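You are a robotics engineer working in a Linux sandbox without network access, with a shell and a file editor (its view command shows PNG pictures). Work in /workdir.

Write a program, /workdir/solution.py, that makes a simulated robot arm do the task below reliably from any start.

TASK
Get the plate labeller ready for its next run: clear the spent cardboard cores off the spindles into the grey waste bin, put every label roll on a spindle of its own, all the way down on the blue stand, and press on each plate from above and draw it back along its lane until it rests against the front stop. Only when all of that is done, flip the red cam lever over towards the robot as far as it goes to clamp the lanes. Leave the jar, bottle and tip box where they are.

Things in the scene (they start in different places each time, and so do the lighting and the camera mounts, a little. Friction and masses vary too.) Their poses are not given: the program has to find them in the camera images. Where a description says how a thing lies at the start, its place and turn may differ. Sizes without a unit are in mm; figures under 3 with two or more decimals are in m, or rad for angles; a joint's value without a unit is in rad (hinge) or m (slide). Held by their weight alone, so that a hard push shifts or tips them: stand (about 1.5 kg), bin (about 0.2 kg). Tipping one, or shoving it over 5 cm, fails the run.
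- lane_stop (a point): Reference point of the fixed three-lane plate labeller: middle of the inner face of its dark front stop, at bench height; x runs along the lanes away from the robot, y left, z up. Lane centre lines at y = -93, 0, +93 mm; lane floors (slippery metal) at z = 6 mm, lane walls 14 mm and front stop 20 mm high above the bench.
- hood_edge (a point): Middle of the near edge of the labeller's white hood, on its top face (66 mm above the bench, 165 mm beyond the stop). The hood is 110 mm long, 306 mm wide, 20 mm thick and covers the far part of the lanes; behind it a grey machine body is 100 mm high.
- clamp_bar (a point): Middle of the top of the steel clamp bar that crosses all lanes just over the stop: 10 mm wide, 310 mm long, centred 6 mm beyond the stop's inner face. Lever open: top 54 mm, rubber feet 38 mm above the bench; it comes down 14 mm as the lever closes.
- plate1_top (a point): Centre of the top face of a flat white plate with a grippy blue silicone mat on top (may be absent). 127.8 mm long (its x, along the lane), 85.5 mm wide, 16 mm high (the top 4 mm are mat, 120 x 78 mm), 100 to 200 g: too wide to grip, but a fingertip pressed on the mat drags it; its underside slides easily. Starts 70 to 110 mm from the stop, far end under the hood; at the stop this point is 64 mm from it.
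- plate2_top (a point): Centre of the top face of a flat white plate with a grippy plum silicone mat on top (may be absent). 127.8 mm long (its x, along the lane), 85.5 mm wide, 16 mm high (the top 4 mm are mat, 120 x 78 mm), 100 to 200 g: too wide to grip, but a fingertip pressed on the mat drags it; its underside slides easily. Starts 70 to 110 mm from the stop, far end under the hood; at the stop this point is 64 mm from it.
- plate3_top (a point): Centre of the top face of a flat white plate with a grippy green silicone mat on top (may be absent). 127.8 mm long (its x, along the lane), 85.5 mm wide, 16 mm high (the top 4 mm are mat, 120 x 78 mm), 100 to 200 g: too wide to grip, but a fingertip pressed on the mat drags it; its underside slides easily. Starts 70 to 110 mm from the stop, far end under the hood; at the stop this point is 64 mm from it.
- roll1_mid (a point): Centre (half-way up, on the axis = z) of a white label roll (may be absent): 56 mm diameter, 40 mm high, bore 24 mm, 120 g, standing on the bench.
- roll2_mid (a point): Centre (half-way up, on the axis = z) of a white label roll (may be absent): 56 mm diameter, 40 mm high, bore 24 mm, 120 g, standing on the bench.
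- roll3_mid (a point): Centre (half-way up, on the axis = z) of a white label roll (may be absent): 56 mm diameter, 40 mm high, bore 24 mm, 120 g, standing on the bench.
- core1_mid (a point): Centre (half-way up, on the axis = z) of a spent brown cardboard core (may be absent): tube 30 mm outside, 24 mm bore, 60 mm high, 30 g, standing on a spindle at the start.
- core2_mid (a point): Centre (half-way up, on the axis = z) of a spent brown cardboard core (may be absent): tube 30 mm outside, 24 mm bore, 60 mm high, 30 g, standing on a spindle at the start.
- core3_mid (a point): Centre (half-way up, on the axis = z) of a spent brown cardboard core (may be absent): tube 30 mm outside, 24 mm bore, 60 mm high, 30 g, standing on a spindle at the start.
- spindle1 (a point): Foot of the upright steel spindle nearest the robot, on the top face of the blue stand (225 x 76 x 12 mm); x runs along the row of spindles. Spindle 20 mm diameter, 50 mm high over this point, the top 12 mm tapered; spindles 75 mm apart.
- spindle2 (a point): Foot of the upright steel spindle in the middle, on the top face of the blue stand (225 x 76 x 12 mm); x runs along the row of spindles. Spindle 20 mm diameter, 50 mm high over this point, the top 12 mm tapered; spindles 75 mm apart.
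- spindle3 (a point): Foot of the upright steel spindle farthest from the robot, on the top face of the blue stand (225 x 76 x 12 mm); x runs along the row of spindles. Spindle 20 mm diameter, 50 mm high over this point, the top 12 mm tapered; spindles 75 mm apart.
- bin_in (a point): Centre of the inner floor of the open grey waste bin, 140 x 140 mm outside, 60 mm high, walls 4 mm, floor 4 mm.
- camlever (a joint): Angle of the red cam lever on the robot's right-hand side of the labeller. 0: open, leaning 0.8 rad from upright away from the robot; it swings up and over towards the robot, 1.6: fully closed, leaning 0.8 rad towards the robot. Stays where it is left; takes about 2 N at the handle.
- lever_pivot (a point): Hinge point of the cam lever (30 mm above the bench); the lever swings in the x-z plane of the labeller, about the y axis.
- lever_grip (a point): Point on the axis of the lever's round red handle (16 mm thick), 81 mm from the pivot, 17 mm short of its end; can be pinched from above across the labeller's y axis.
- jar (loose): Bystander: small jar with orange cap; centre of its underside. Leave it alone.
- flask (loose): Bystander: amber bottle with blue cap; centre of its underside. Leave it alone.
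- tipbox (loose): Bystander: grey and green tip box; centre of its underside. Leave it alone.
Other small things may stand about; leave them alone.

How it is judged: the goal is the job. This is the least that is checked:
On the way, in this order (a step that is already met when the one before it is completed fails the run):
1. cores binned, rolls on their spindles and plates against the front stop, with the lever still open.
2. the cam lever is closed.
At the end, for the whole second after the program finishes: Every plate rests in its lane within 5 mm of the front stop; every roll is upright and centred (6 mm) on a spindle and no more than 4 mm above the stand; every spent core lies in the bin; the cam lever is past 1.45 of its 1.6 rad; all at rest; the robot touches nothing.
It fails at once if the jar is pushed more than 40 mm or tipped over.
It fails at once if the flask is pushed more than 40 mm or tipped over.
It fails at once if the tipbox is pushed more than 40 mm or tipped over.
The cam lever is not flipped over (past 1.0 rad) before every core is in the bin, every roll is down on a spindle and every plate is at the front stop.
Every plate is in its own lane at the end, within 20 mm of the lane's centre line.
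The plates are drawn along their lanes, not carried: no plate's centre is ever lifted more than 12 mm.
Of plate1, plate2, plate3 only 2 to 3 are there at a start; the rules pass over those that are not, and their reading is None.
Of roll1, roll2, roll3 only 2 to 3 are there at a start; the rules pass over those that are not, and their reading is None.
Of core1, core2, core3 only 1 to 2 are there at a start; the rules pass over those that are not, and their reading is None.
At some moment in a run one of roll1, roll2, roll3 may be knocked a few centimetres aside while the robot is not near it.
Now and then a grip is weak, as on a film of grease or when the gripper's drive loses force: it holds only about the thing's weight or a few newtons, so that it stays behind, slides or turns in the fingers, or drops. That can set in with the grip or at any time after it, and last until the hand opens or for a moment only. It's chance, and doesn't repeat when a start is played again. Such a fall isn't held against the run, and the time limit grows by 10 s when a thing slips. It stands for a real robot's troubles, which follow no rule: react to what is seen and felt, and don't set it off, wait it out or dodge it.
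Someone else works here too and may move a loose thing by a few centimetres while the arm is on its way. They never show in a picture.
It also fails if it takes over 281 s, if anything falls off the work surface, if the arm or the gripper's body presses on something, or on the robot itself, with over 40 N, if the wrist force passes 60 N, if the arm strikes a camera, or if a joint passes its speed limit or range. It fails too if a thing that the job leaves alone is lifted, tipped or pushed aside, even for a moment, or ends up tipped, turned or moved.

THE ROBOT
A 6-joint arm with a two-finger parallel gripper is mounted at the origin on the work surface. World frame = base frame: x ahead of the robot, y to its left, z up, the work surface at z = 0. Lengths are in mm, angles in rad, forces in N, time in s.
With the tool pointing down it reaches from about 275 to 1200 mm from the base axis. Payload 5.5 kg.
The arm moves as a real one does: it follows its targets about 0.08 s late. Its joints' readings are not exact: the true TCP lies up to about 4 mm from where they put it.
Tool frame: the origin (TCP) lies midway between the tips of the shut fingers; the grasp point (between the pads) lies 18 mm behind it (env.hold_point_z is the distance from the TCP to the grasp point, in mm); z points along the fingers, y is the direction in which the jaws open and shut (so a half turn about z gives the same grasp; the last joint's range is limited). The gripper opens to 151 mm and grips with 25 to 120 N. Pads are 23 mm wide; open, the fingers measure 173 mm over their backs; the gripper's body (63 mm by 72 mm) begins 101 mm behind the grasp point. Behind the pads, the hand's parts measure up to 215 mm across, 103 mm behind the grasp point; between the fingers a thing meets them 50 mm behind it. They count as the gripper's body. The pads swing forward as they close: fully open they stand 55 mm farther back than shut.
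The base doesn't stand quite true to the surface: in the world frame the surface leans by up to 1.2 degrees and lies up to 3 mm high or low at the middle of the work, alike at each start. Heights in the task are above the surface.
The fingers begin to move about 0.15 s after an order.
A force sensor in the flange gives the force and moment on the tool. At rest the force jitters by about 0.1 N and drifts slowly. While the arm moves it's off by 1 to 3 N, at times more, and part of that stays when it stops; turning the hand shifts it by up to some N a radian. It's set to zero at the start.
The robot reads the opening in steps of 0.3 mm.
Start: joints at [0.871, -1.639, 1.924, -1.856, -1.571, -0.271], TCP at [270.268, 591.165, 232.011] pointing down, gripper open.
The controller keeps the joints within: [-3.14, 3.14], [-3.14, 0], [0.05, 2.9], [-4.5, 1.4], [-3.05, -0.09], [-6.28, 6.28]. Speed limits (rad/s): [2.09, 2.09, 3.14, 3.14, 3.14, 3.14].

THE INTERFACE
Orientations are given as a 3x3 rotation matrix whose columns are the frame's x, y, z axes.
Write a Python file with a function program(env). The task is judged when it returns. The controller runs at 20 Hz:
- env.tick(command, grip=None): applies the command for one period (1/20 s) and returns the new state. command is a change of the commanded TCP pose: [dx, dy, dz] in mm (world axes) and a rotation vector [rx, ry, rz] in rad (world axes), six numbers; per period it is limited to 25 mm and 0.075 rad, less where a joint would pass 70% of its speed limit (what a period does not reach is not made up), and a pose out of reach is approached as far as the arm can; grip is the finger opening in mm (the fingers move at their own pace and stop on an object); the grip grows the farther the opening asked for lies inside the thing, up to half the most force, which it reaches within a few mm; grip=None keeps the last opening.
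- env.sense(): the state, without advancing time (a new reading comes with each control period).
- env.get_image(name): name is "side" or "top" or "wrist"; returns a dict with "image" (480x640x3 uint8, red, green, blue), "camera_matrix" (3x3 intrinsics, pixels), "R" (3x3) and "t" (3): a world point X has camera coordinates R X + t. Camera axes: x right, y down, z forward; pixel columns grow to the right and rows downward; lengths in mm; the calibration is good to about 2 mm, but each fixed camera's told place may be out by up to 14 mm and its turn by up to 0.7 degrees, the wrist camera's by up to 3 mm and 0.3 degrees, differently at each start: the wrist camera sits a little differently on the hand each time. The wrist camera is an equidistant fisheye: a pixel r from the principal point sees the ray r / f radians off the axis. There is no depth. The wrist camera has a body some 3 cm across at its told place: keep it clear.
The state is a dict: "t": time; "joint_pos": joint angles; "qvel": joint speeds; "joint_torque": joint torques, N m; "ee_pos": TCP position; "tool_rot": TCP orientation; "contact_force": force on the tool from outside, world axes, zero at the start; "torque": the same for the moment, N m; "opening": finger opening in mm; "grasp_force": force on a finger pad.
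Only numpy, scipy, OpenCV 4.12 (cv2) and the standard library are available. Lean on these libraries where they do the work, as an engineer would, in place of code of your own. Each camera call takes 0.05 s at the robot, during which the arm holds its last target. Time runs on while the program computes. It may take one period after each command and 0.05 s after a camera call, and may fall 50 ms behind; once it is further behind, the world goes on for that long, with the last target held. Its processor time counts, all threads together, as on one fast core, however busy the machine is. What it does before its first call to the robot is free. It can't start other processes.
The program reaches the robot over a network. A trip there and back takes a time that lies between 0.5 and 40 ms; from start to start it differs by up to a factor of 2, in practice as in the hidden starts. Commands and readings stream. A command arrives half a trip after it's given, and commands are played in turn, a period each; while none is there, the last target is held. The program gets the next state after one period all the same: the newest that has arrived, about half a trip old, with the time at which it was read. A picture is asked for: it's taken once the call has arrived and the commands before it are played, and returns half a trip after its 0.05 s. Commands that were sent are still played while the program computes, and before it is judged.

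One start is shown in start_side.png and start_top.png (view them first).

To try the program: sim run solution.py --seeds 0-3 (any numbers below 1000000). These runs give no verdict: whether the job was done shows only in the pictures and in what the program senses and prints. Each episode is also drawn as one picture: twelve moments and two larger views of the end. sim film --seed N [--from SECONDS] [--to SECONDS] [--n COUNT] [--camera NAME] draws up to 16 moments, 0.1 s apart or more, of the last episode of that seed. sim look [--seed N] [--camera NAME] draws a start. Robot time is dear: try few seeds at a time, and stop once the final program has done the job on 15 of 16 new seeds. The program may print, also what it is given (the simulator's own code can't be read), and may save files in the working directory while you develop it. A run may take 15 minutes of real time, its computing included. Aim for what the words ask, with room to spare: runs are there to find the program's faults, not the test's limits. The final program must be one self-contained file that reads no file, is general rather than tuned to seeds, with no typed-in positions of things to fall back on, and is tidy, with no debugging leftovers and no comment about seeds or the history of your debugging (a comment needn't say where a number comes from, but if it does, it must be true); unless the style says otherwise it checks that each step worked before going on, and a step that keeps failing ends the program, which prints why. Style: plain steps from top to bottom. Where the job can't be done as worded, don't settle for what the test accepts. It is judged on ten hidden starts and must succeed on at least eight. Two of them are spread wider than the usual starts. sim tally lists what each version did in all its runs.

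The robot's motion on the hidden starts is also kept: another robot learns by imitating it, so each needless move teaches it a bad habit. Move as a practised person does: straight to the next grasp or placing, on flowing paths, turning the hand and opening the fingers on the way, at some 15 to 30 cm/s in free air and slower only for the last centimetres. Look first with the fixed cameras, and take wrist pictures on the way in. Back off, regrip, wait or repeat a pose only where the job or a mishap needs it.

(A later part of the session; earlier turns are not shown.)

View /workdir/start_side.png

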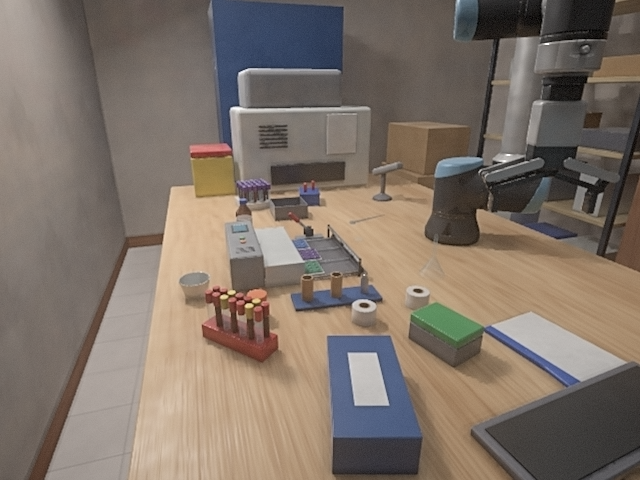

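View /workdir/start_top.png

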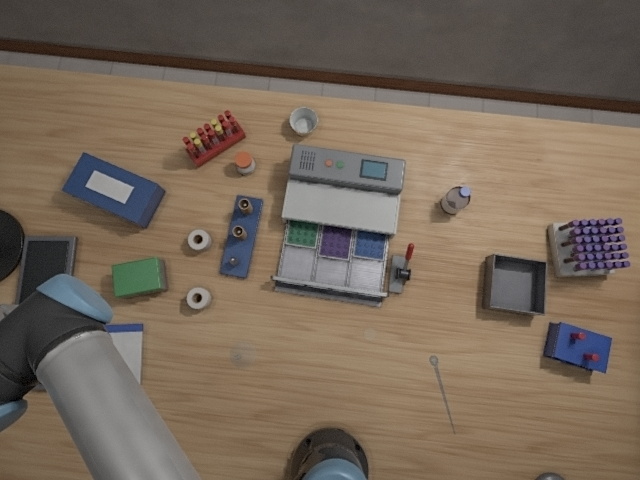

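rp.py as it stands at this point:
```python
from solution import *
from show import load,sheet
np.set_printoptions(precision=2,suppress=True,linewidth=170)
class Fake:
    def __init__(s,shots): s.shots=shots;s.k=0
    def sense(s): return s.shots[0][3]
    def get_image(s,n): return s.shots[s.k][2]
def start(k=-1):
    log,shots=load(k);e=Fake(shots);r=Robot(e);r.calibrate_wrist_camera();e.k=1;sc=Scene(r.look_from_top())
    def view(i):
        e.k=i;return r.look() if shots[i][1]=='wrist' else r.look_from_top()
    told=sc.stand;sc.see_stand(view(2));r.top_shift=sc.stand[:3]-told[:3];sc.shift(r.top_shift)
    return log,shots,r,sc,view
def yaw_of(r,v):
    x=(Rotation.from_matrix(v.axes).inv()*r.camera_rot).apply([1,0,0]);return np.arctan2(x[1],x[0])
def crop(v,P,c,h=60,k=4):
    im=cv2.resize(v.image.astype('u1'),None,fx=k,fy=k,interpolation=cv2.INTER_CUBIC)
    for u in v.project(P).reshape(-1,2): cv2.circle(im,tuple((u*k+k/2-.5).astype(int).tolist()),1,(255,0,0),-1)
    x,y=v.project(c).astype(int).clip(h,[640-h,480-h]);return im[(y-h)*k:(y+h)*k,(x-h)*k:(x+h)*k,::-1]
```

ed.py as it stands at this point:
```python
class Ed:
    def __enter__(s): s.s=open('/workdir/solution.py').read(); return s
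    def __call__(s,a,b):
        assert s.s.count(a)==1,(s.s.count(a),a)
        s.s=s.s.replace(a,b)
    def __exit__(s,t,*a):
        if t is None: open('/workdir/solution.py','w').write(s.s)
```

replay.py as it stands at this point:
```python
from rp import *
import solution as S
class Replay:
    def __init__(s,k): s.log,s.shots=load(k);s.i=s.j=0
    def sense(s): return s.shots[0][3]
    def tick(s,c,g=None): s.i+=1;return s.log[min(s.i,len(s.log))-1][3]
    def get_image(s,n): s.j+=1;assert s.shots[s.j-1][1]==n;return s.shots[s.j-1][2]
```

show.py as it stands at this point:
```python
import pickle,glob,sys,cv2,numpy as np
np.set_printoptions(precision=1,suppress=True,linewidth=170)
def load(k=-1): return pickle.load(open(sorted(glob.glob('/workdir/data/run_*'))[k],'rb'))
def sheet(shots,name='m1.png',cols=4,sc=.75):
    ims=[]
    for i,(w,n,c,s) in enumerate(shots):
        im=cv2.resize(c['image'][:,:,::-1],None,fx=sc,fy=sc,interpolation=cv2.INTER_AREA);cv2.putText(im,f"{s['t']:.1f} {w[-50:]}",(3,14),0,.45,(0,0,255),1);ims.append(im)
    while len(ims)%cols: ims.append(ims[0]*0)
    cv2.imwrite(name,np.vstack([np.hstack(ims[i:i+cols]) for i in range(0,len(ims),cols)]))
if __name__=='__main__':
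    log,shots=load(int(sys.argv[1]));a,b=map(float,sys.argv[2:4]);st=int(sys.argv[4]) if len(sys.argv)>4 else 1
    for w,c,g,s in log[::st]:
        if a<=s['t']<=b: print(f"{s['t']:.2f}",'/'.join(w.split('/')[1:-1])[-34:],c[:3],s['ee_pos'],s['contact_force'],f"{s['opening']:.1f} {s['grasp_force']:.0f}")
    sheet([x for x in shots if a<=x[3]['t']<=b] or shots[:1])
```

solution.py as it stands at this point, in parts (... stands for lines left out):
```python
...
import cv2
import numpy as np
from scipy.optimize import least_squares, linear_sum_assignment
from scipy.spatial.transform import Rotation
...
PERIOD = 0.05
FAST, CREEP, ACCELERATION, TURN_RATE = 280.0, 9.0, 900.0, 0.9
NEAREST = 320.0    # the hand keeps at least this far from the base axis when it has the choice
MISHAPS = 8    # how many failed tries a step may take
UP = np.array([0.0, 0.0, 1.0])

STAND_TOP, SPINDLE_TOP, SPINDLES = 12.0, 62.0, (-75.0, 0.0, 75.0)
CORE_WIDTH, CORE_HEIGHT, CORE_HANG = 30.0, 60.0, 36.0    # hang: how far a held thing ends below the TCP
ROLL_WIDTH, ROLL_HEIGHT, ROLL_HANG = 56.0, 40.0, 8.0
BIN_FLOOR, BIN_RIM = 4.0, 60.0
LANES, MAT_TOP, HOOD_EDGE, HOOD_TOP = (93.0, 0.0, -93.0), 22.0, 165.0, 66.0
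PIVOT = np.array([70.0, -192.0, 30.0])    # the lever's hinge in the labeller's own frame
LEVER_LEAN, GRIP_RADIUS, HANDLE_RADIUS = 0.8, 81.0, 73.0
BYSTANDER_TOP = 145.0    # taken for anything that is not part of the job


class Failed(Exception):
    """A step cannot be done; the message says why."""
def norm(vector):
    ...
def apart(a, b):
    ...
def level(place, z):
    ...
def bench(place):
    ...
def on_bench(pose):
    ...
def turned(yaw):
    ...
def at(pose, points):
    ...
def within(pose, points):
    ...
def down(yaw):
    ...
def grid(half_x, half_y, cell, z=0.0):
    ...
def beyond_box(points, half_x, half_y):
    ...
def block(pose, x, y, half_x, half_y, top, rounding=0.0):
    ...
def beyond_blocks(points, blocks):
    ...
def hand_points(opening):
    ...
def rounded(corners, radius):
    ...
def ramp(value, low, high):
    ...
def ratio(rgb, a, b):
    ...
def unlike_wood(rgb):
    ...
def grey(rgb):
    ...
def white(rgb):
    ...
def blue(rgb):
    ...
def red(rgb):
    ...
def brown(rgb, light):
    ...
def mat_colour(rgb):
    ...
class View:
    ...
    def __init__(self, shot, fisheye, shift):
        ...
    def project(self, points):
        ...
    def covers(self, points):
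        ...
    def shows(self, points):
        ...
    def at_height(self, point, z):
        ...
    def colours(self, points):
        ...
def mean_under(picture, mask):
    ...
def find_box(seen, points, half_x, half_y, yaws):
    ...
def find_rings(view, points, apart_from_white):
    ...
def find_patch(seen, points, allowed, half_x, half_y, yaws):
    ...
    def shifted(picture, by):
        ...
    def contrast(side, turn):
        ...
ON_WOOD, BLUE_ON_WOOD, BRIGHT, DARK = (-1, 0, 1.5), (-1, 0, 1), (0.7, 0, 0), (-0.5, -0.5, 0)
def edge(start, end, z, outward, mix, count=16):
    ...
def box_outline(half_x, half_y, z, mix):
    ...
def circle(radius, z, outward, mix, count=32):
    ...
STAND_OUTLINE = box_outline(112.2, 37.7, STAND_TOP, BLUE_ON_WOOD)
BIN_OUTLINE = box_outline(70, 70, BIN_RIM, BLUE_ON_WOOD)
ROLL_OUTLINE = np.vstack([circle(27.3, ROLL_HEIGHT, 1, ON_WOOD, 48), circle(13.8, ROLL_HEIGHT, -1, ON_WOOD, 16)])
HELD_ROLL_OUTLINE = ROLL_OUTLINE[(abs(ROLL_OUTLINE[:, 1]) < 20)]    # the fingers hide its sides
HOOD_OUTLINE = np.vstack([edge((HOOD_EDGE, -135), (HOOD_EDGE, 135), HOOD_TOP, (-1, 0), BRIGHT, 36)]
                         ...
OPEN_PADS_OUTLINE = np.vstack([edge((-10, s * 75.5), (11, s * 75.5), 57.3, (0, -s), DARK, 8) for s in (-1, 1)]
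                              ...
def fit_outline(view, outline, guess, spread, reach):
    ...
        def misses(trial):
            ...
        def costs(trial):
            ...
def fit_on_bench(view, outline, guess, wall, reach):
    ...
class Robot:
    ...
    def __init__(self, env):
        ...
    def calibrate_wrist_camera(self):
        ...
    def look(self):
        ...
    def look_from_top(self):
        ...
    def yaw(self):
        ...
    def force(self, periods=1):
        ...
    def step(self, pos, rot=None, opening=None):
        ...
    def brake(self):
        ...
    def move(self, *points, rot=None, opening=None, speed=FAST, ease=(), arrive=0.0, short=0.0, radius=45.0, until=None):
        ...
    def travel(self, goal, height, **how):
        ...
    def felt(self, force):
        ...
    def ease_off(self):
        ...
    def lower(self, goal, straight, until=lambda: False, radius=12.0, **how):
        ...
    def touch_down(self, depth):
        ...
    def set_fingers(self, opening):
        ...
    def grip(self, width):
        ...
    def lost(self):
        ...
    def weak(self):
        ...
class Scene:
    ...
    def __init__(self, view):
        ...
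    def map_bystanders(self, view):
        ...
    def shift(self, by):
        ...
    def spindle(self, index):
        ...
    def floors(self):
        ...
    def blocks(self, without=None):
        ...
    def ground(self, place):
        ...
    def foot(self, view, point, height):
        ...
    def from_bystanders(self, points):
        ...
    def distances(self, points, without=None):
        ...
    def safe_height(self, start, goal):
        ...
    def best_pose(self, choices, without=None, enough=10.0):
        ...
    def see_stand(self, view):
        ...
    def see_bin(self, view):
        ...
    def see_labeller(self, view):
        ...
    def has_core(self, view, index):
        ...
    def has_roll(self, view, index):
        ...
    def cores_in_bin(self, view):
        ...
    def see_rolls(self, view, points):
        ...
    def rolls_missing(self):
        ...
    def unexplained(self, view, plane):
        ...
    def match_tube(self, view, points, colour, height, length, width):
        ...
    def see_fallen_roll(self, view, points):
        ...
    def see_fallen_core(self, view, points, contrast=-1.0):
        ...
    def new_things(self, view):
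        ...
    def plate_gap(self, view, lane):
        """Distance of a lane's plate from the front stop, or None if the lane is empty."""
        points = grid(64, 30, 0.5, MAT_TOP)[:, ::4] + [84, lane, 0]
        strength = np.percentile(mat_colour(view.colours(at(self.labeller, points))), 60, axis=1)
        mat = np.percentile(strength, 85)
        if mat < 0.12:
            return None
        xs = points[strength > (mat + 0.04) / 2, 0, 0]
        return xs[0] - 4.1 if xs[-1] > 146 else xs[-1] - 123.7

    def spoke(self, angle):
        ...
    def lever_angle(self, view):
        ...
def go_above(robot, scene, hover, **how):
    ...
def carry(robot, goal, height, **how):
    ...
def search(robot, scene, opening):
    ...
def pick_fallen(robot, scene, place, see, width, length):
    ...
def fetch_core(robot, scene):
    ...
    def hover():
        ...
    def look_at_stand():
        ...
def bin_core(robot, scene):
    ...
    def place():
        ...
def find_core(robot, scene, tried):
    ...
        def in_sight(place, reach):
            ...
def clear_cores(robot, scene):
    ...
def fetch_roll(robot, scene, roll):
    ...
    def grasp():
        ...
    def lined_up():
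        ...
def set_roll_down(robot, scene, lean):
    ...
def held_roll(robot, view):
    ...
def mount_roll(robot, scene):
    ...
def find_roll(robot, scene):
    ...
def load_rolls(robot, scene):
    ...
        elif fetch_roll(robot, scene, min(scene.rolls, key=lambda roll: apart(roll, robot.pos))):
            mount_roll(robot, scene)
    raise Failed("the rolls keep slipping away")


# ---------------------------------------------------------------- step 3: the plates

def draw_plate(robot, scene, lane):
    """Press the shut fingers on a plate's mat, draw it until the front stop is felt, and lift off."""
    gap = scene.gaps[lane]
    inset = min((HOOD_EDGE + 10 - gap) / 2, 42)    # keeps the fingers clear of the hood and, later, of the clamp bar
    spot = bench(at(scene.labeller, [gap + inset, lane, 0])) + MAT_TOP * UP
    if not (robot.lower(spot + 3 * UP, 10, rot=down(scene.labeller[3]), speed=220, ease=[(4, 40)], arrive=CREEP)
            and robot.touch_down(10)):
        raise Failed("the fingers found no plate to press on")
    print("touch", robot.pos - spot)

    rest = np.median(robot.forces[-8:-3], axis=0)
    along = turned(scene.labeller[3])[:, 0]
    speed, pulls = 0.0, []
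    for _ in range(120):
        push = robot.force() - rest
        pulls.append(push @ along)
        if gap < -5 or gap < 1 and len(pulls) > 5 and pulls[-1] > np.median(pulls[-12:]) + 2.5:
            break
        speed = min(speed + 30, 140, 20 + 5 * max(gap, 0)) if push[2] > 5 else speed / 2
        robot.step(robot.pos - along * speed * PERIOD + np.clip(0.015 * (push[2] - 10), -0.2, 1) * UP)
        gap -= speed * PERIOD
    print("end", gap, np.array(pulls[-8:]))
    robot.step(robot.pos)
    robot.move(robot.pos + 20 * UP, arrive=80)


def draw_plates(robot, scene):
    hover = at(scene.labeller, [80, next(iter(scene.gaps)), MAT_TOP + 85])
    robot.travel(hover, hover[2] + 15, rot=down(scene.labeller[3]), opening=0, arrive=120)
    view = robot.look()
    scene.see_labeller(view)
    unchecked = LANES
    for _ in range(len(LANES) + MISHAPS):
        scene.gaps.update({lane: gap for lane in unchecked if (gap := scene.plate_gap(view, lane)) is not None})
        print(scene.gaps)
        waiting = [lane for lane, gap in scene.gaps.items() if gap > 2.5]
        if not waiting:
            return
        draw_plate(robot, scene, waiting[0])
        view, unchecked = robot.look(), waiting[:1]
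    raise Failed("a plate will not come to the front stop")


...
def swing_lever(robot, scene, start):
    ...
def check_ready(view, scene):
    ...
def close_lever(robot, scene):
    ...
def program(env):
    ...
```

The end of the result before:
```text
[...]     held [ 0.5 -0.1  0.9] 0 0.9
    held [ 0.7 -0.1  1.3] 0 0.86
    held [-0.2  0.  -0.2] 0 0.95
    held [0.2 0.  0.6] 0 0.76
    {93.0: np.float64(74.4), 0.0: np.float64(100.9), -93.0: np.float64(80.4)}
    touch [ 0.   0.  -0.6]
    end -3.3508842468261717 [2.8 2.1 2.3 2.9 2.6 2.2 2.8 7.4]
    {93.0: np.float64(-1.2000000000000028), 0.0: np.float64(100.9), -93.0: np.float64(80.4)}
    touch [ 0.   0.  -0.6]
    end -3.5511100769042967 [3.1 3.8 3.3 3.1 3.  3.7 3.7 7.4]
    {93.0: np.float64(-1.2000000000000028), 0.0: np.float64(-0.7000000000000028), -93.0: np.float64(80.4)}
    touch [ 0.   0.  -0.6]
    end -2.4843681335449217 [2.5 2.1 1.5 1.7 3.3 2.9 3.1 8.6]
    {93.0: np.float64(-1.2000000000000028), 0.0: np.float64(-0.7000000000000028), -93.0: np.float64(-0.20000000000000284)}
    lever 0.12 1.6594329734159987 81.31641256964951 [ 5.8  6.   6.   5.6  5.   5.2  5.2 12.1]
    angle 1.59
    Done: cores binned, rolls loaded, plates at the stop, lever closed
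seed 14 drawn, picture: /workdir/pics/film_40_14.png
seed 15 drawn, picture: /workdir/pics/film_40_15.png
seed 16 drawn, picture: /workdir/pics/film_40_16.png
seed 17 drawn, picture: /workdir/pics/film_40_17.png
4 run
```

```bash
cd /workdir && cat > t29.py <<'E'
from rp import *
import glob
def strength(sc,v,lane):
    pts=grid(64,30,.5,MAT_TOP)[:,::4]+[84,lane,0];rgb=v.colours(at(sc.labeller,pts))
    s=np.percentile(mat_colour(rgb),60,axis=1);return np.percentile(s,85),rgb
ims=[]
n=len(glob.glob('data/run_*'))
for k in [5,6,16,18,19,23]+list(range(24,n)):
    log,shots,r,sc,view=start(k);v=view(1);idx=[i for i,s in enumerate(shots) if s[0].endswith('draw_plates/look')]
    top=[strength(sc,v,l) for l in LANES];w=view(idx[0]);sc.see_labeller(w);wr=[strength(sc,w,l) for l in LANES]
    print(k,round(log[-1][3]['t']),np.array([t[0] for t in top]),np.array([t[0] for t in wr]),[np.median(t[1][220:250],axis=(0,1)).round().tolist() for t in wr])
    if k>=28: ims.append(np.vstack([x.colours(at(sc.labeller,grid(110,160,1.,22)[::-1,::-1]+[80,0,0])) for x in (v,w)])[:,:,::-1])
cv2.imwrite('m1.png',np.hstack(ims))
E
python3 t29.py
```

View /workdir/m1.png

```text
5 50 [0.39 0.43 0.62] [0.27 0.36 0.5 ] [[79.0, 107.0, 94.0], [72.0, 62.0, 90.0], [69.0, 85.0, 117.0]]
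6 52 [0.43 0.48 0.65] [0.3  0.34 0.48] [[71.0, 99.0, 87.0], [73.0, 62.0, 91.0], [63.0, 78.0, 108.0]]
16 89 [0.43 0.44 0.63] [0.29 0.32 0.41] [[81.0, 113.0, 97.0], [61.0, 52.0, 74.0], [59.0, 71.0, 95.0]]
18 57 [0.31 0.3  0.01] [0.29 0.26 0.01] [[70.0, 96.0, 84.0], [75.0, 66.0, 88.0], [154.0, 152.0, 153.0]]
19 57 [0.35 0.38 0.56] [0.31 0.35 0.46] [[56.0, 75.0, 66.0], [55.0, 48.0, 67.0], [53.0, 61.0, 80.0]]
23 56 [0.4  0.43 0.59] [0.26 0.26 0.32] [[87.0, 114.0, 100.0], [75.0, 68.0, 87.0], [67.0, 75.0, 94.0]]
24 48 [0.31 0.33 0.5 ] [0.26 0.26 0.42] [[82.0, 108.0, 96.0], [83.0, 72.0, 99.0], [69.0, 83.0, 111.0]]
25 54 [0.32 0.35 0.52] [0.26 0.26 0.44] [[82.0, 111.0, 96.0], [89.0, 79.0, 102.0], [72.0, 87.0, 117.0]]
26 56 [0.39 0.41 0.54] [0.31 0.3  0.33] [[76.0, 105.0, 92.0], [86.0, 76.0, 105.0], [105.0, 114.0, 139.0]]
27 38 [0.01 0.36 0.59] [0.   0.34 0.46] [[128.0, 129.0, 129.0], [71.0, 60.0, 91.0], [69.0, 85.0, 116.0]]
28 38 [0.32 0.33 0.5 ] [0.31 0.31 0.48] [[77.0, 108.0, 95.0], [59.0, 51.0, 73.0], [56.0, 68.0, 95.0]]
29 39 [0.35 0.36 0.5 ] [0.27 0.3  0.4 ] [[76.0, 98.0, 86.0], [82.0, 72.0, 98.0], [74.0, 86.0, 109.0]]
30 40 [0.36 0.01 0.53] [0.27 0.01 0.13] [[69.0, 93.0, 82.0], [200.0, 200.0, 202.0], [125.0, 131.0, 146.0]]
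31 50 [0.17 0.12 0.13] [0.25 0.27 0.41] [[86.0, 112.0, 99.0], [91.0, 81.0, 108.0], [81.0, 96.0, 127.0]]
[ WARN:0@9.436] global loadsave.cpp:1063 imwrite_ Unsupported depth image for selected encoder is fallbacked to CV_8U.
```

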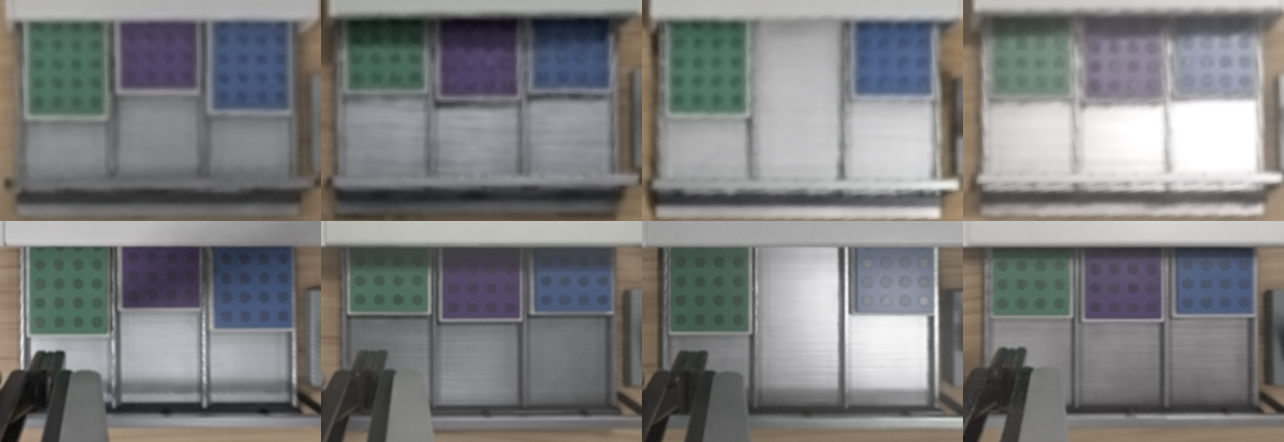

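```bash
cd /workdir && cat > t30.py <<'E'
from rp import *
import glob,pickle
print(glob.glob('looks/*')[:3]); print(open('t9.py').read()[:900])
E
python3 t30.py
```

```text
['looks/wrist_30.png', 'looks/wrist_29.png', 'looks/wrist_22.png']
from rp import *
import solution as S,glob
n=len(glob.glob('data/run_*'));fo=S.fit_on_bench;L=[]
def f2(*a):
    r=fo(*a);L.append(round(float(r[1]),2));return r
S.fit_on_bench=f2
T=[];F=[]
for k in range(n):
    if len(load(k)[1])<6: continue
    try: log,shots,r,sc,view=start(k)
    except Exception as e: continue
    o=[]
    for i,s in enumerate(shots):
        v=view(i);L.clear()
        try:
            if s[0].endswith('bin_core/look'): sc.see_bin(v);o.append(('bin',*L))
            if s[0].endswith('mount_roll/look') and v.tcp[2]>90 or 'fetch_core' in s[0]: sc.see_stand(v);o.append(('st',max(L)))
        except Failed as e: o.append((str(e),*L))
        if 'fetch_roll' in s[0] or 'search' in s[0] or 'bin_core/look_from' in s[0]:
            points=(grid(200,250,3.,40)+bench(v.tcp)) if v.fisheye else sc.area+40*UP
            seen=white(v.colours(points));radius=norm(grid(46,46,ap
```

```bash
cd /workdir && cat > e.py <<'E'
from ed import Ed
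s=open('solution.py').read()
def between(a,b):
    i=s.index(a);return s[i:s.index(b,i)]
with Ed() as rep:
    rep(between('        points = grid(64, 30, 0.5, MAT_TOP)','    def spoke'),'''        strip = grid(66, 30, 0.5, MAT_TOP)[:, ::4] + [86, lane, 0]
        strip = strip[view.shows(at(self.labeller, strip)).all(axis=1)]
        if len(strip) < 100:
            return None
        strength = np.percentile(mat_colour(view.colours(at(self.labeller, strip))), 60, axis=1)
        bare, mat = np.percentile(strength, [10, 85])
        self.dbg = bare, mat
        if mat - bare < 0.06:
            return None
        gaps = np.arange(-5, 130, 0.5)
        covered = abs(strip[:, 0, 0] - (gaps[:, None] + PLATE_LENGTH / 2)) < MAT_LENGTH / 2
        return gaps[(covered @ (strength - (bare + mat) / 2)).argmax()]

''')
    rep('''PIVOT = np''','''PLATE_LENGTH, MAT_LENGTH = 127.8, 120.0
PIVOT = np''')
E
python3 e.py; cat > t31.py <<'E'
from replay import *
import glob
shot=load(27)[1][1][2]
for n in range(40):
    im=cv2.imread(f'looks/top_{n}.png')[:,:,::-1];im=cv2.resize(im,(640,480),interpolation=cv2.INTER_AREA) if im.shape[0]!=480 else im
    v=View({**shot,'image':im},False,np.zeros(3))
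    try: sc=Scene(v)
    except Failed as e: print(n,e);continue
    o=[]
    for l in LANES:
        g=sc.plate_gap(v,l);o.append(f'{sc.dbg[0]:.2f} {sc.dbg[1]:.2f} {g}')
    print(n,*o,len(sc.rolls),sc.cores,sep='  |  ')
for k in [9,10,16,18,19,23]+list(range(24,32)):
    log,shots,r,sc,view=start(k);idx=[i for i,s in enumerate(shots) if s[0].endswith('draw_plates/look')];sc.see_labeller(view(idx[0]));o=[]
    for i in idx:
        o.append(' '.join(f'{sc.plate_gap(view(i),l)}({sc.dbg[1]-sc.dbg[0]:.2f})' for l in LANES))
    print(k,*o,sep=' | ')
E
python3 t31.py
```

```text
0  |  -0.01 0.40 102.5  |  -0.01 -0.00 None  |  -0.01 0.58 100.5  |  2  |  [1]
1  |  0.03 0.40 83.5  |  0.03 0.41 92.5  |  0.03 0.03 None  |  3  |  [0, 2]
2  |  0.03 0.43 85.5  |  0.03 0.49 80.0  |  0.03 0.65 93.5  |  3  |  [0]
3  |  0.01 0.40 87.5  |  0.01 0.43 99.5  |  0.01 0.63 73.5  |  3  |  [0, 1]
4  |  0.01 0.35 88.0  |  0.01 0.32 105.0  |  0.01 0.53 94.5  |  2  |  [0, 2]
5  |  0.04 0.43 86.5  |  0.04 0.45 71.0  |  0.04 0.63 71.0  |  3  |  [0]
6  |  0.00 0.31 69.0  |  0.01 0.30 96.5  |  0.01 0.01 None  |  2  |  [0, 1]
7  |  0.02 0.35 77.5  |  0.03 0.38 98.5  |  0.03 0.57 79.0  |  3  |  [1, 2]
8  |  0.04 0.37 76.0  |  0.03 0.38 74.0  |  0.03 0.55 105.0  |  2  |  [0, 2]
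9  |  -0.01 0.40 70.0  |  -0.01 0.44 70.5  |  -0.01 0.59 98.0  |  2  |  [0, 2]
10  |  0.02 0.32 94.0  |  0.02 0.35 88.0  |  0.02 0.52 91.5  |  3  |  [1, 2]
11  |  0.01 0.01 None  |  0.01 0.36 108.0  |  0.01 0.60 76.5  |  2  |  [0, 1]
12  |  0.01 0.39 72.0  |  0.01 0.41 105.0  |  0.01 0.54 82.5  |  3  |  [0, 2]
13  |  0.03 0.31 71.5  |  0.03 0.33 105.5  |  0.03 0.50 72.0  |  3  |  [1]
14  |  0.05 0.35 94.0  |  0.05 0.36 87.0  |  0.05 0.50 94.0  |  2  |  [0, 1]
15  |  -0.00 0.17 87.5  |  -0.00 0.12 82.5  |  0.00 0.13 86.5  |  3  |  [0, 1]
16  |  0.01 0.37 75.0  |  0.01 0.01 None  |  0.01 0.53 93.0  |  3  |  [1]
17  |  0.04 0.32 72.0  |  0.04 0.34 99.0  |  0.04 0.50 77.0  |  2  |  [2]
18  |  0.03 0.36 106.5  |  0.03 0.03 None  |  0.03 0.52 109.0  |  2  |  [1]
19  |  0.02 0.29 85.0  |  0.02 0.02 None  |  0.02 0.53 81.0  |  2  |  [0, 2]
20  |  0.00 0.39 82.0  |  0.00 0.00 None  |  -0.00 0.57 87.0  |  2  |  [1]
21  |  -0.00 0.20 102.5  |  -0.00 0.26 103.0  |  -0.00 0.51 90.5  |  3  |  [0, 1]
22  |  0.04 0.33 83.5  |  0.04 0.40 67.5  |  0.04 0.60 85.0  |  3  |  [0, 1]
23  |  0.02 0.36 71.0  |  0.02 0.35 97.5  |  0.02 0.49 94.5  |  2  |  [0]
24  |  0.02 0.38 106.5  |  0.02 0.46 98.5  |  0.02 0.02 None  |  2  |  [1, 2]
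25  |  0.01 0.25 77.5  |  0.02 0.02 None  |  0.02 0.39 63.5  |  3  |  [0, 1]
26  |  0.01 0.34 109.0  |  0.01 0.36 93.0  |  0.01 0.50 103.0  |  3  |  [0, 1]
27  |  0.02 0.02 None  |  0.02 0.36 73.5  |  0.02 0.52 100.5  |  2  |  [0, 2]
28  |  0.02 0.35 103.0  |  0.02 0.37 90.0  |  0.02 0.55 69.0  |  2  |  [1, 2]
29  |  0.01 0.38 107.5  |  0.01 0.44 68.5  |  0.01 0.62 72.5  |  2  |  [0, 2]
30  |  0.01 0.31 102.0  |  0.01 0.36 83.0  |  0.01 0.49 99.5  |  3  |  [2]
31  |  0.01 0.38 98.5  |  0.02 0.41 109.5  |  0.01 0.02 None  |  2  |  [2]
32  |  0.01 0.39 93.5  |  0.02 0.42 102.0  |  0.02 0.62 95.5  |  3  |  [2]
33  |  0.03 0.40 73.0  |  0.03 0.42 76.5  |  0.03 0.58 92.5  |  2  |  [0]
34  |  0.01 0.20 96.0  |  0.02 0.21 86.5  |  0.02 0.30 84.5  |  2  |  [0]
35  |  0.03 0.26 86.5  |  0.04 0.04 None  |  0.04 0.40 76.5  |  3  |  [0, 1]
36  |  0.05 0.25 90.5  |  0.05 0.29 72.5  |  0.05 0.41 90.0  |  2  |  [1, 2]
37  |  0.02 0.42 78.0  |  0.03 0.48 75.5  |  0.02 0.61 80.5  |  2  |  [0]
38  |  0.02 0.29 97.5  |  0.02 0.27 83.5  |  0.02 0.02 None  |  2  |  [1, 2]
39  |  0.03 0.30 78.5  |  0.03 0.27 106.5  |  0.03 0.36 91.5  |  3  |  [1, 2]
9 | 87.5(0.27) 100.5(0.36) 75.0(0.50) | -1.0(0.27) 100.0(0.36) 74.5(0.49) | -1.0(0.28) -1.0(0.32) 74.5(0.50) | -1.0(0.29) -1.0(0.33) -0.5(0.48)
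10 | 88.0(0.29) 82.0(0.33) 94.5(0.46) | -1.0(0.29) 81.5(0.37) 94.5(0.50) | -1.0(0.24) -1.0(0.37) 94.5(0.48) | -5.0(0.19) -0.5(0.28) -0.5(0.50)
16 | 88.5(0.29) 73.5(0.32) 74.0(0.40) | -1.0(0.30) 73.5(0.35) 73.5(0.46) | 0.0(0.20) 0.0(0.34) 74.0(0.47) | 0.5(0.19) 0.5(0.17) 0.0(0.46)
18 | 71.5(0.29) 98.0(0.26) None(0.00) | -0.5(0.27) 98.0(0.27) None(0.00) | -0.5(0.27) -0.5(0.33) None(0.00)
19 | 81.0(0.29) 102.0(0.35) 82.5(0.44) | -0.5(0.28) 102.5(0.34) 82.5(0.44) | -1.0(0.29) -1.0(0.34) 82.5(0.47) | -1.0(0.31) -1.0(0.33) -1.0(0.48)
23 | 71.0(0.26) 72.5(0.27) 99.5(0.32) | -1.0(0.28) 72.0(0.31) 99.5(0.43) | -0.5(0.17) -1.0(0.35) 99.5(0.42) | 0.0(0.14) -0.5(0.19) -0.5(0.48)
24 | 74.0(0.25) 107.0(0.27) 74.5(0.40) | -1.5(0.25) 107.0(0.31) 74.0(0.47) | -1.0(0.17) -1.0(0.33) 74.0(0.44) | -1.5(0.13) -1.5(0.22) -0.5(0.45)
25 | 94.0(0.26) 88.0(0.27) 92.0(0.44) | -0.5(0.26) 88.0(0.26) 91.5(0.46) | 0.0(0.24) -0.5(0.32) 91.5(0.38) | 0.0(0.26) 0.0(0.27) -0.5(0.48)
26 | 75.0(0.30) 106.5(0.31) 84.5(0.33) | -1.0(0.31) 106.0(0.28) 84.0(0.24) | -1.0(0.31) -1.0(0.40) 84.5(0.40) | -0.5(0.33) -1.0(0.40) -0.5(0.52)
27 | None(0.00) 109.0(0.36) 77.0(0.46) | None(0.00) -1.0(0.36) 76.5(0.49) | None(0.00) -0.5(0.38) -0.5(0.48)
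28 | 74.5(0.27) 101.0(0.28) 80.5(0.44) | -1.0(0.26) 100.5(0.35) 80.0(0.46) | -0.5(0.17) -0.5(0.32) 80.5(0.47) | 0.5(0.18) 0.5(0.18) 0.0(0.44)
29 | 96.5(0.25) 90.0(0.28) 96.5(0.37) | -1.0(0.28) 89.0(0.28) 95.5(0.39)
30 | 76.5(0.26) None(0.00) 94.5(0.13) | -1.5(0.29) None(0.00) 95.5(0.24) | -1.0(0.30) None(0.00) -1.0(0.48)
31 | 93.0(0.25) 89.5(0.27) 94.0(0.41) | -1.0(0.28) 88.5(0.23) 93.5(0.40) | -0.5(0.30) 89.5(0.28) -0.5(0.47) | -1.0(0.29) -1.0(0.34) -1.0(0.45)
```

```bash
cd /workdir && cat > e.py <<'E'
from ed import Ed
s=open('solution.py').read()
def between(a,b):
    i=s.index(a);return s[i:s.index(b,i)]
with Ed() as rep:
    rep('        self.dbg = bare, mat\n','')
    rep('mat - bare < 0.06','mat - bare < 0.05')
    rep(between('def draw_plate(','def draw_plates('),'''def pull_to_stop(robot, along, gap):
    """Keep pressing down with about 10 N and move back along the lane until the front stop is felt."""
    rest = np.median(robot.forces[-8:-3], axis=0)
    speed, pulls = 0.0, []
    for _ in range(120):
        push = robot.force() - rest
        pulls.append(push @ along)
        if gap < -5 or gap < 1 and len(pulls) > 5 and pulls[-1] > np.median(pulls[-12:]) + 2.5:
            break
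        speed = min(speed + 30, 140, 20 + 5 * max(gap, 0)) if push[2] > 5 else speed / 2
        robot.step(robot.pos - along * speed * PERIOD + np.clip(0.015 * (push[2] - 10), -0.2, 1) * UP)
        gap -= speed * PERIOD
    print("end", gap, np.array(pulls[-8:]))
    robot.step(robot.pos)


def draw_plate(robot, scene, lane):
    """Put the shut fingers on a plate's mat, draw it to the front stop and lift off."""
    gap = scene.gaps[lane]
    inset = min((HOOD_EDGE + 10 - gap) / 2, 42)    # keeps the fingers clear of the hood and, later, of the clamp bar
    spot = bench(at(scene.labeller, [gap + inset, lane, 0])) + MAT_TOP * UP
    if (robot.lower(spot + 3 * UP, 10, rot=down(scene.labeller[3]), speed=220, ease=[(4, 40)], arrive=CREEP)
            and robot.touch_down(10)):
        pull_to_stop(robot, turned(scene.labeller[3])[:, 0], gap)
    robot.move(level(robot.pos, max(robot.pos[2], spot[2]) + 20), arrive=80)


''')
    rep('''    hover = at(scene.labeller, [80, next(iter(scene.gaps)), MAT_TOP + 85])''','''    hover = at(scene.labeller, [80, max(scene.gaps, default=0), MAT_TOP + 85])''')
    rep('''        draw_plate(robot, scene, waiting[0])
        view, unchecked = robot.look(), waiting[:1]
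''','''        draw_plate(robot, scene, max(waiting))
        view, unchecked = robot.look(), [max(waiting)]
''')
E
python3 e.py; python3 show.py 29 17.6 22.5 1
```

```text
17.62 fetch_roll/go_above/travel/move [-4.7  2.5 -6.5] [ 388.4 -389.3  104.5] [-2.4  0.5  0.4] 78.0 0
17.68 fetch_roll/go_above/travel/move [-2.4  1.2 -7.7] [ 381.3 -385.5   99.5] [-2.   1.7  1.6] 78.0 0
17.73 fetch_roll/go_above/travel/move [-0.5  0.3 -6.2] [ 376.6 -383.1   93.1] [-1.8  2.4  0.5] 78.0 0
17.94 fetch_roll/lower/move [-0.7  0.1 -7.3] [ 372.5 -380.6   79.5] [-0.7  0.9  1.1] 78.0 0
17.99 fetch_roll/lower/move [-0.9 -0.4 -7.6] [ 372.6 -381.2   77.3] [0.3 0.9 3.1] 78.0 0
18.04 fetch_roll/lower/move [-1.1 -0.8 -7.6] [ 372.  -381.4   71.7] [0.8 0.7 0.6] 78.0 0
18.09 fetch_roll/lower/move [-1.  -0.8 -7.6] [ 371.1 -381.7   64.6] [ 1.1  0.7 -0.5] 78.0 0
18.14 fetch_roll/lower/move [-0.6 -0.5 -7.7] [ 370.  -382.2   57. ] [0.1 0.4 0.1] 78.0 0
18.19 fetch_roll/lower/move [-0.2 -0.1 -6.7] [ 369.2 -382.8   49.4] [-0.5  0.7 -0.6] 78.0 0
18.24 fetch_roll/lower/move [-0.  -0.  -5.2] [ 368.6 -383.1   42. ] [-0.2  0.9 -1.5] 78.0 0
18.29 fetch_roll/lower/move [ 0.   0.  -5.1] [ 368.3 -383.2   35.4] [-1.4  0.7 -0.7] 78.0 0
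18.34 fetch_roll/lower/move [ 0.   0.  -5.1] [ 368.2 -383.3   29.8] [-0.4  0.3 -0.9] 78.0 0
18.39 fetch_roll/lower/move [ 0.   0.  -5.1] [ 368.2 -383.4   24.6] [-0.1  0.8 -0.8] 78.0 0
18.44 fetch_roll/lower/move [ 0.  0. -5.] [ 368.2 -383.4   19.4] [ 0.1  0.1 -0.7] 78.0 0
18.49 fetch_roll/lower/move [ 0.   0.  -3.2] [ 368.2 -383.4   14.4] [ 0.1  1.3 -0.4] 78.0 0
18.54 fetch_roll/lower/move [ 0.   0.  -1.6] [ 368.2 -383.3    9.9] [-0.   1.6 -1.4] 78.0 0
18.59 fetch_roll/grip/set_fingers [0. 0. 0.] [ 368.1 -383.2    6.8] [-0.6  1.1 -1.8] 78.0 0
18.64 fetch_roll/grip/set_fingers [0. 0. 0.] [ 368.1 -383.1    5.1] [-0.6  1.4 -1.1] 78.0 0
18.69 fetch_roll/grip/set_fingers [0. 0. 0.] [ 368.1 -383.1    4.7] [-0.3  0.4 -0.2] 78.0 0
18.74 fetch_roll/grip/set_fingers [0. 0. 0.] [ 368.1 -383.2    4.6] [-0.4  0.5  0.3] 75.5 0
18.79 fetch_roll/grip/set_fingers [0. 0. 0.] [ 368.2 -383.3    4.6] [-0.2  0.7  0.1] 67.7 0
18.84 fetch_roll/grip/set_fingers [0. 0. 0.] [ 368.2 -383.3    4.6] [-0.3  0.6  0.1] 59.6 0
18.89 fetch_roll/grip/set_fingers [0. 0. 0.] [ 368.3 -383.6    4.9] [-1.7  3.8 20.7] 53.3 60
18.94 fetch_roll/grip [0. 0. 0.] [ 368.5 -383.9    5.2] [-1.1  1.4  9.3] 53.0 62
18.99 mount_roll/carry/travel/move [0.  0.  1.5] [ 368.5 -384.     5.2] [-0.9  1.   7.9] 53.0 62
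19.04 mount_roll/carry/travel/move [0. 0. 3.] [ 368.3 -383.6    5.5] [-0.4  0.2 -2.9] 53.0 63
19.09 mount_roll/carry/travel/move [0.  0.  5.6] [ 368.1 -383.2    6.8] [-0.2  0.6 -3.5] 52.7 66
19.14 mount_roll/carry/travel/move [0.  0.  7.9] [ 368.  -382.9   10.1] [-0.8  0.9 -2.6] 53.9 31
19.19 mount_roll/carry/travel/move [ 0.   0.  10.1] [ 368.  -382.8   15.6] [-1.  -0.4 -4. ] 54.1 21
19.24 mount_roll/carry/brake [0.  0.  5.6] [ 367.9 -382.8   23.4] [ 0.4  0.2 -2.2] 54.1 19
19.29 mount_roll/carry/brake [0.  0.  1.1] [ 368.2 -383.2   31.5] [-0.4  0.1  0.7] 54.1 19
19.34 mount_roll/carry/brake [0. 0. 0.] [ 368.4 -383.8   36.9] [-0.8  0.6  0.9] 54.1 19
19.39 mount_roll/carry/lower/move [ 0.   0.  -1.4] [ 368.5 -383.9   39. ] [-0.2  1.  -0.2] 54.1 19
19.44 mount_roll/carry/lower/move [ 0.   0.  -1.4] [ 368.5 -383.8   39.2] [-0.   0.7 -0.3] 54.1 19
19.49 find_roll/search/set_fingers [0. 0. 0.] [ 368.3 -383.6   38.1] [-0.   0.9 -1.6] 54.1 19
19.54 find_roll/search/set_fingers [0. 0. 0.] [ 368.2 -383.3   37.1] [-0.4  0.6 -2. ] 54.1 19
19.59 find_roll/search/set_fingers [0. 0. 0.] [ 368.2 -383.2   36.7] [-0.3  1.  -1.8] 54.1 19
19.64 find_roll/search/set_fingers [0. 0. 0.] [ 368.1 -383.2   36.6] [-0.7  0.8 -0.2] 56.7 0
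19.69 find_roll/search/set_fingers [0. 0. 0.] [ 368.2 -383.3   36.6] [-0.4  0.9 -0.2] 64.5 0
19.74 find_roll/search/set_fingers [0. 0. 0.] [ 368.2 -383.4   36.7] [-0.4  0.8 -0.2] 72.3 0
19.79 find_roll/search/set_fingers [0. 0. 0.] [ 368.2 -383.4   36.7] [-0.5  0.9 -0.1] 77.8 0
19.84 find_roll/search/move [0.  0.  1.5] [ 368.2 -383.4   36.7] [-0.4  0.8 -0.7] 78.0 0
19.89 find_roll/search/move [0.  0.  2.9] [ 368.2 -383.2   37.2] [ 0.1  1.  -0.6] 78.0 0
19.94 find_roll/search/move [0.  0.  5.5] [ 368.1 -383.2   38.8] [-0.6  0.7 -1.2] 78.0 0
19.99 find_roll/search/move [0.  0.  7.7] [ 368. -383.   42.] [-0.1  0.8 -1.7] 78.0 0
20.04 find_roll/search/move [0.  0.  9.9] [ 368.  -383.    47.5] [ 0.2  1.4 -2. ] 78.0 0
20.09 find_roll/search/move [0.  0.  9.9] [ 368.  -382.9   55.1] [-0.5  1.1 -1.9] 78.0 0
20.14 find_roll/search/move [0.  0.  7.7] [ 368.1 -383.1   64.4] [-1.4  1.6  0.2] 78.0 0
20.19 find_roll/search/move [0.  0.  5.5] [ 368.2 -383.4   73.5] [0.1 0.8 0.5] 78.0 0
20.24 find_roll/search/move [0.  0.  2.9] [ 368.4 -383.7   81.2] [ 0.1 -0.4  1.6] 78.0 0
20.29 find_roll/search/move [0.  0.  1.5] [ 368.4 -383.8   86.7] [ 0.1  0.7 -0.2] 78.0 0
20.42 fetch_roll/go_above/travel/move [-0.  -0.   1.6] [ 368.4 -383.7   91.7] [-0.5  0.7 -0.3] 78.0 0
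20.47 fetch_roll/go_above/travel/move [-0.  -0.1  3.2] [ 368.3 -383.5   92.3] [-0.5  1.  -1.3] 78.0 0
20.52 fetch_roll/go_above/travel/move [-0.2 -0.7  5.8] [ 368.1 -383.3   94. ] [-0.3  0.8 -1.9] 78.0 0
20.57 fetch_roll/go_above/travel/move [-0.6 -2.2  5.3] [ 367.9 -383.4   97.4] [ 0.3  1.7 -2. ] 78.0 0
20.62 fetch_roll/go_above/travel/move [-1.  -3.3  1.9] [ 367.7 -384.6  102.3] [0.4 1.  0.5] 78.0 0
20.67 fetch_roll/go_above/travel/move [-0.9 -3.2 -1.7] [ 367.2 -387.1  106.5] [0.8 1.5 1.8] 78.0 0
20.72 fetch_roll/go_above/travel/move [-0.6 -2.1 -5.2] [ 366.6 -390.4  108.3] [0.1 0.5 2.4] 78.0 0
20.77 fetch_roll/go_above/travel/move [-0.4 -1.2 -8. ] [ 365.9 -393.3  106.6] [-1.4  0.9  1.9] 78.0 0
20.82 fetch_roll/go_above/travel/move [-0.1 -0.5 -8.6] [ 365.3 -395.5  101.7] [-1.   0.4  1.8] 78.0 0
20.87 fetch_roll/go_above/travel/move [-0.  -0.1 -6.3] [ 364.8 -396.5   94.2] [0.4 0.6 0.6] 78.0 0
20.99 fetch_roll/lower/move [-0.  -0.1 -7.3] [ 364.  -396.3   80.3] [-0.4  2.1 -0.9] 78.0 0
21.04 fetch_roll/lower/move [-0.  -0.  -7.7] [ 364.3 -396.9   77.2] [0.2 0.3 2.1] 78.0 0
21.09 fetch_roll/lower/move [ 0.  -0.  -7.7] [ 364.4 -397.3   71.5] [0.4 1.4 0.7] 78.0 0
21.14 fetch_roll/lower/move [ 0.   0.  -7.7] [ 364.4 -397.3   64.4] [-1.   1.1  0.4] 78.0 0
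21.19 fetch_roll/lower/move [ 0.   0.  -7.7] [ 364.4 -397.2   56.7] [-0.4  2.  -0.6] 78.0 0
21.24 fetch_roll/lower/move [ 0.   0.  -6.7] [ 364.3 -397.1   49. ] [-1.2  1.  -0.6] 78.0 0
21.29 fetch_roll/lower/move [ 0.   0.  -5.2] [ 364.3 -397.    41.6] [-0.7  1.5 -1. ] 78.0 0
21.34 fetch_roll/lower/move [ 0.   0.  -5.1] [ 364.2 -396.9   35.1] [-0.6  0.6 -1.1] 78.0 0
21.39 fetch_roll/lower/move [ 0.   0.  -5.1] [ 364.3 -396.9   29.6] [-0.5  0.7 -0.7] 78.0 0
21.44 fetch_roll/lower/move [ 0.   0.  -5.1] [ 364.3 -396.9   24.3] [0.2 1.4 0.1] 78.0 0
21.49 fetch_roll/lower/move [ 0.  0. -5.] [ 364.3 -397.    19.2] [-0.1  0.6 -0.1] 78.0 0
21.54 fetch_roll/lower/move [ 0.   0.  -3.2] [ 364.3 -397.    14.2] [-0.8  0.5 -1. ] 78.0 0
21.59 fetch_roll/lower/move [ 0.   0.  -1.6] [ 364.2 -396.9    9.7] [ 0.2  1.5 -1.8] 78.0 0
21.64 fetch_roll/grip/set_fingers [0. 0. 0.] [ 364.2 -396.8    6.7] [ 0.2  0.9 -1.6] 78.0 0
21.69 fetch_roll/grip/set_fingers [0. 0. 0.] [ 364.1 -396.7    5. ] [-0.2  0.8 -0.6] 78.0 0
21.74 fetch_roll/grip/set_fingers [0. 0. 0.] [ 364.2 -396.7    4.6] [ 0.3  0.7 -0.3] 78.0 0
21.79 fetch_roll/grip/set_fingers [0. 0. 0.] [ 364.2 -396.8    4.5] [0.1 0.7 0.1] 75.5 0
21.84 fetch_roll/grip/set_fingers [0. 0. 0.] [ 364.3 -396.9    4.5] [0.2 0.5 0.2] 67.7 0
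21.89 fetch_roll/grip/set_fingers [0. 0. 0.] [ 364.3 -396.9    4.6] [0.1 0.5 0.1] 59.6 0
21.94 fetch_roll/grip/set_fingers [0. 0. 0.] [ 364.3 -397.1    4.8] [-1.1  4.2 19.2] 53.0 60
21.99 fetch_roll/grip [0. 0. 0.] [ 364.5 -397.5    5. ] [0.1 0.8 6.6] 53.0 63
22.04 mount_roll/carry/travel/move [0.  0.  1.5] [ 364.5 -397.5    5.1] [0.2 0.6 5.6] 53.0 63
22.09 mount_roll/carry/travel/move [0. 0. 3.] [ 364.4 -397.1    5.3] [-0.1  0.8 -2.6] 53.0 63
22.14 mount_roll/carry/travel/move [0.  0.  5.6] [ 364.2 -396.7    6.7] [-0.2  0.3 -3.2] 53.0 63
22.19 mount_roll/carry/travel/move [0.  0.  7.9] [ 364.1 -396.5   10. ] [-0.4  1.  -3.1] 53.0 63
22.24 mount_roll/carry/travel/move [ 0.   0.  10.1] [ 364.  -396.4   15.5] [-1.3  1.2 -3.3] 53.0 63
22.29 mount_roll/carry/travel/move [ 0.   0.  12.4] [ 364.  -396.4   23.3] [-1.2  0.3 -3.8] 53.0 63
22.34 mount_roll/carry/travel/move [ 0.   0.  13.9] [ 364.  -396.4   33.5] [-0.8 -0.  -1.9] 53.0 63
22.39 mount_roll/carry/travel/move [ 0.  0. 14.] [ 364.1 -396.5   45.7] [-0.3  1.8 -1.9] 53.0 63
22.44 mount_roll/carry/travel/move [ 0.1  1.2 13.5] [ 364.2 -396.7   59.2] [-0.7  0.9 -2.4] 53.0 63
22.49 mount_roll/carry/travel/move [ 0.3  3.5 11. ] [ 364.4 -396.5   73. ] [-1.2 -0.1 -0.5] 53.0 63
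```

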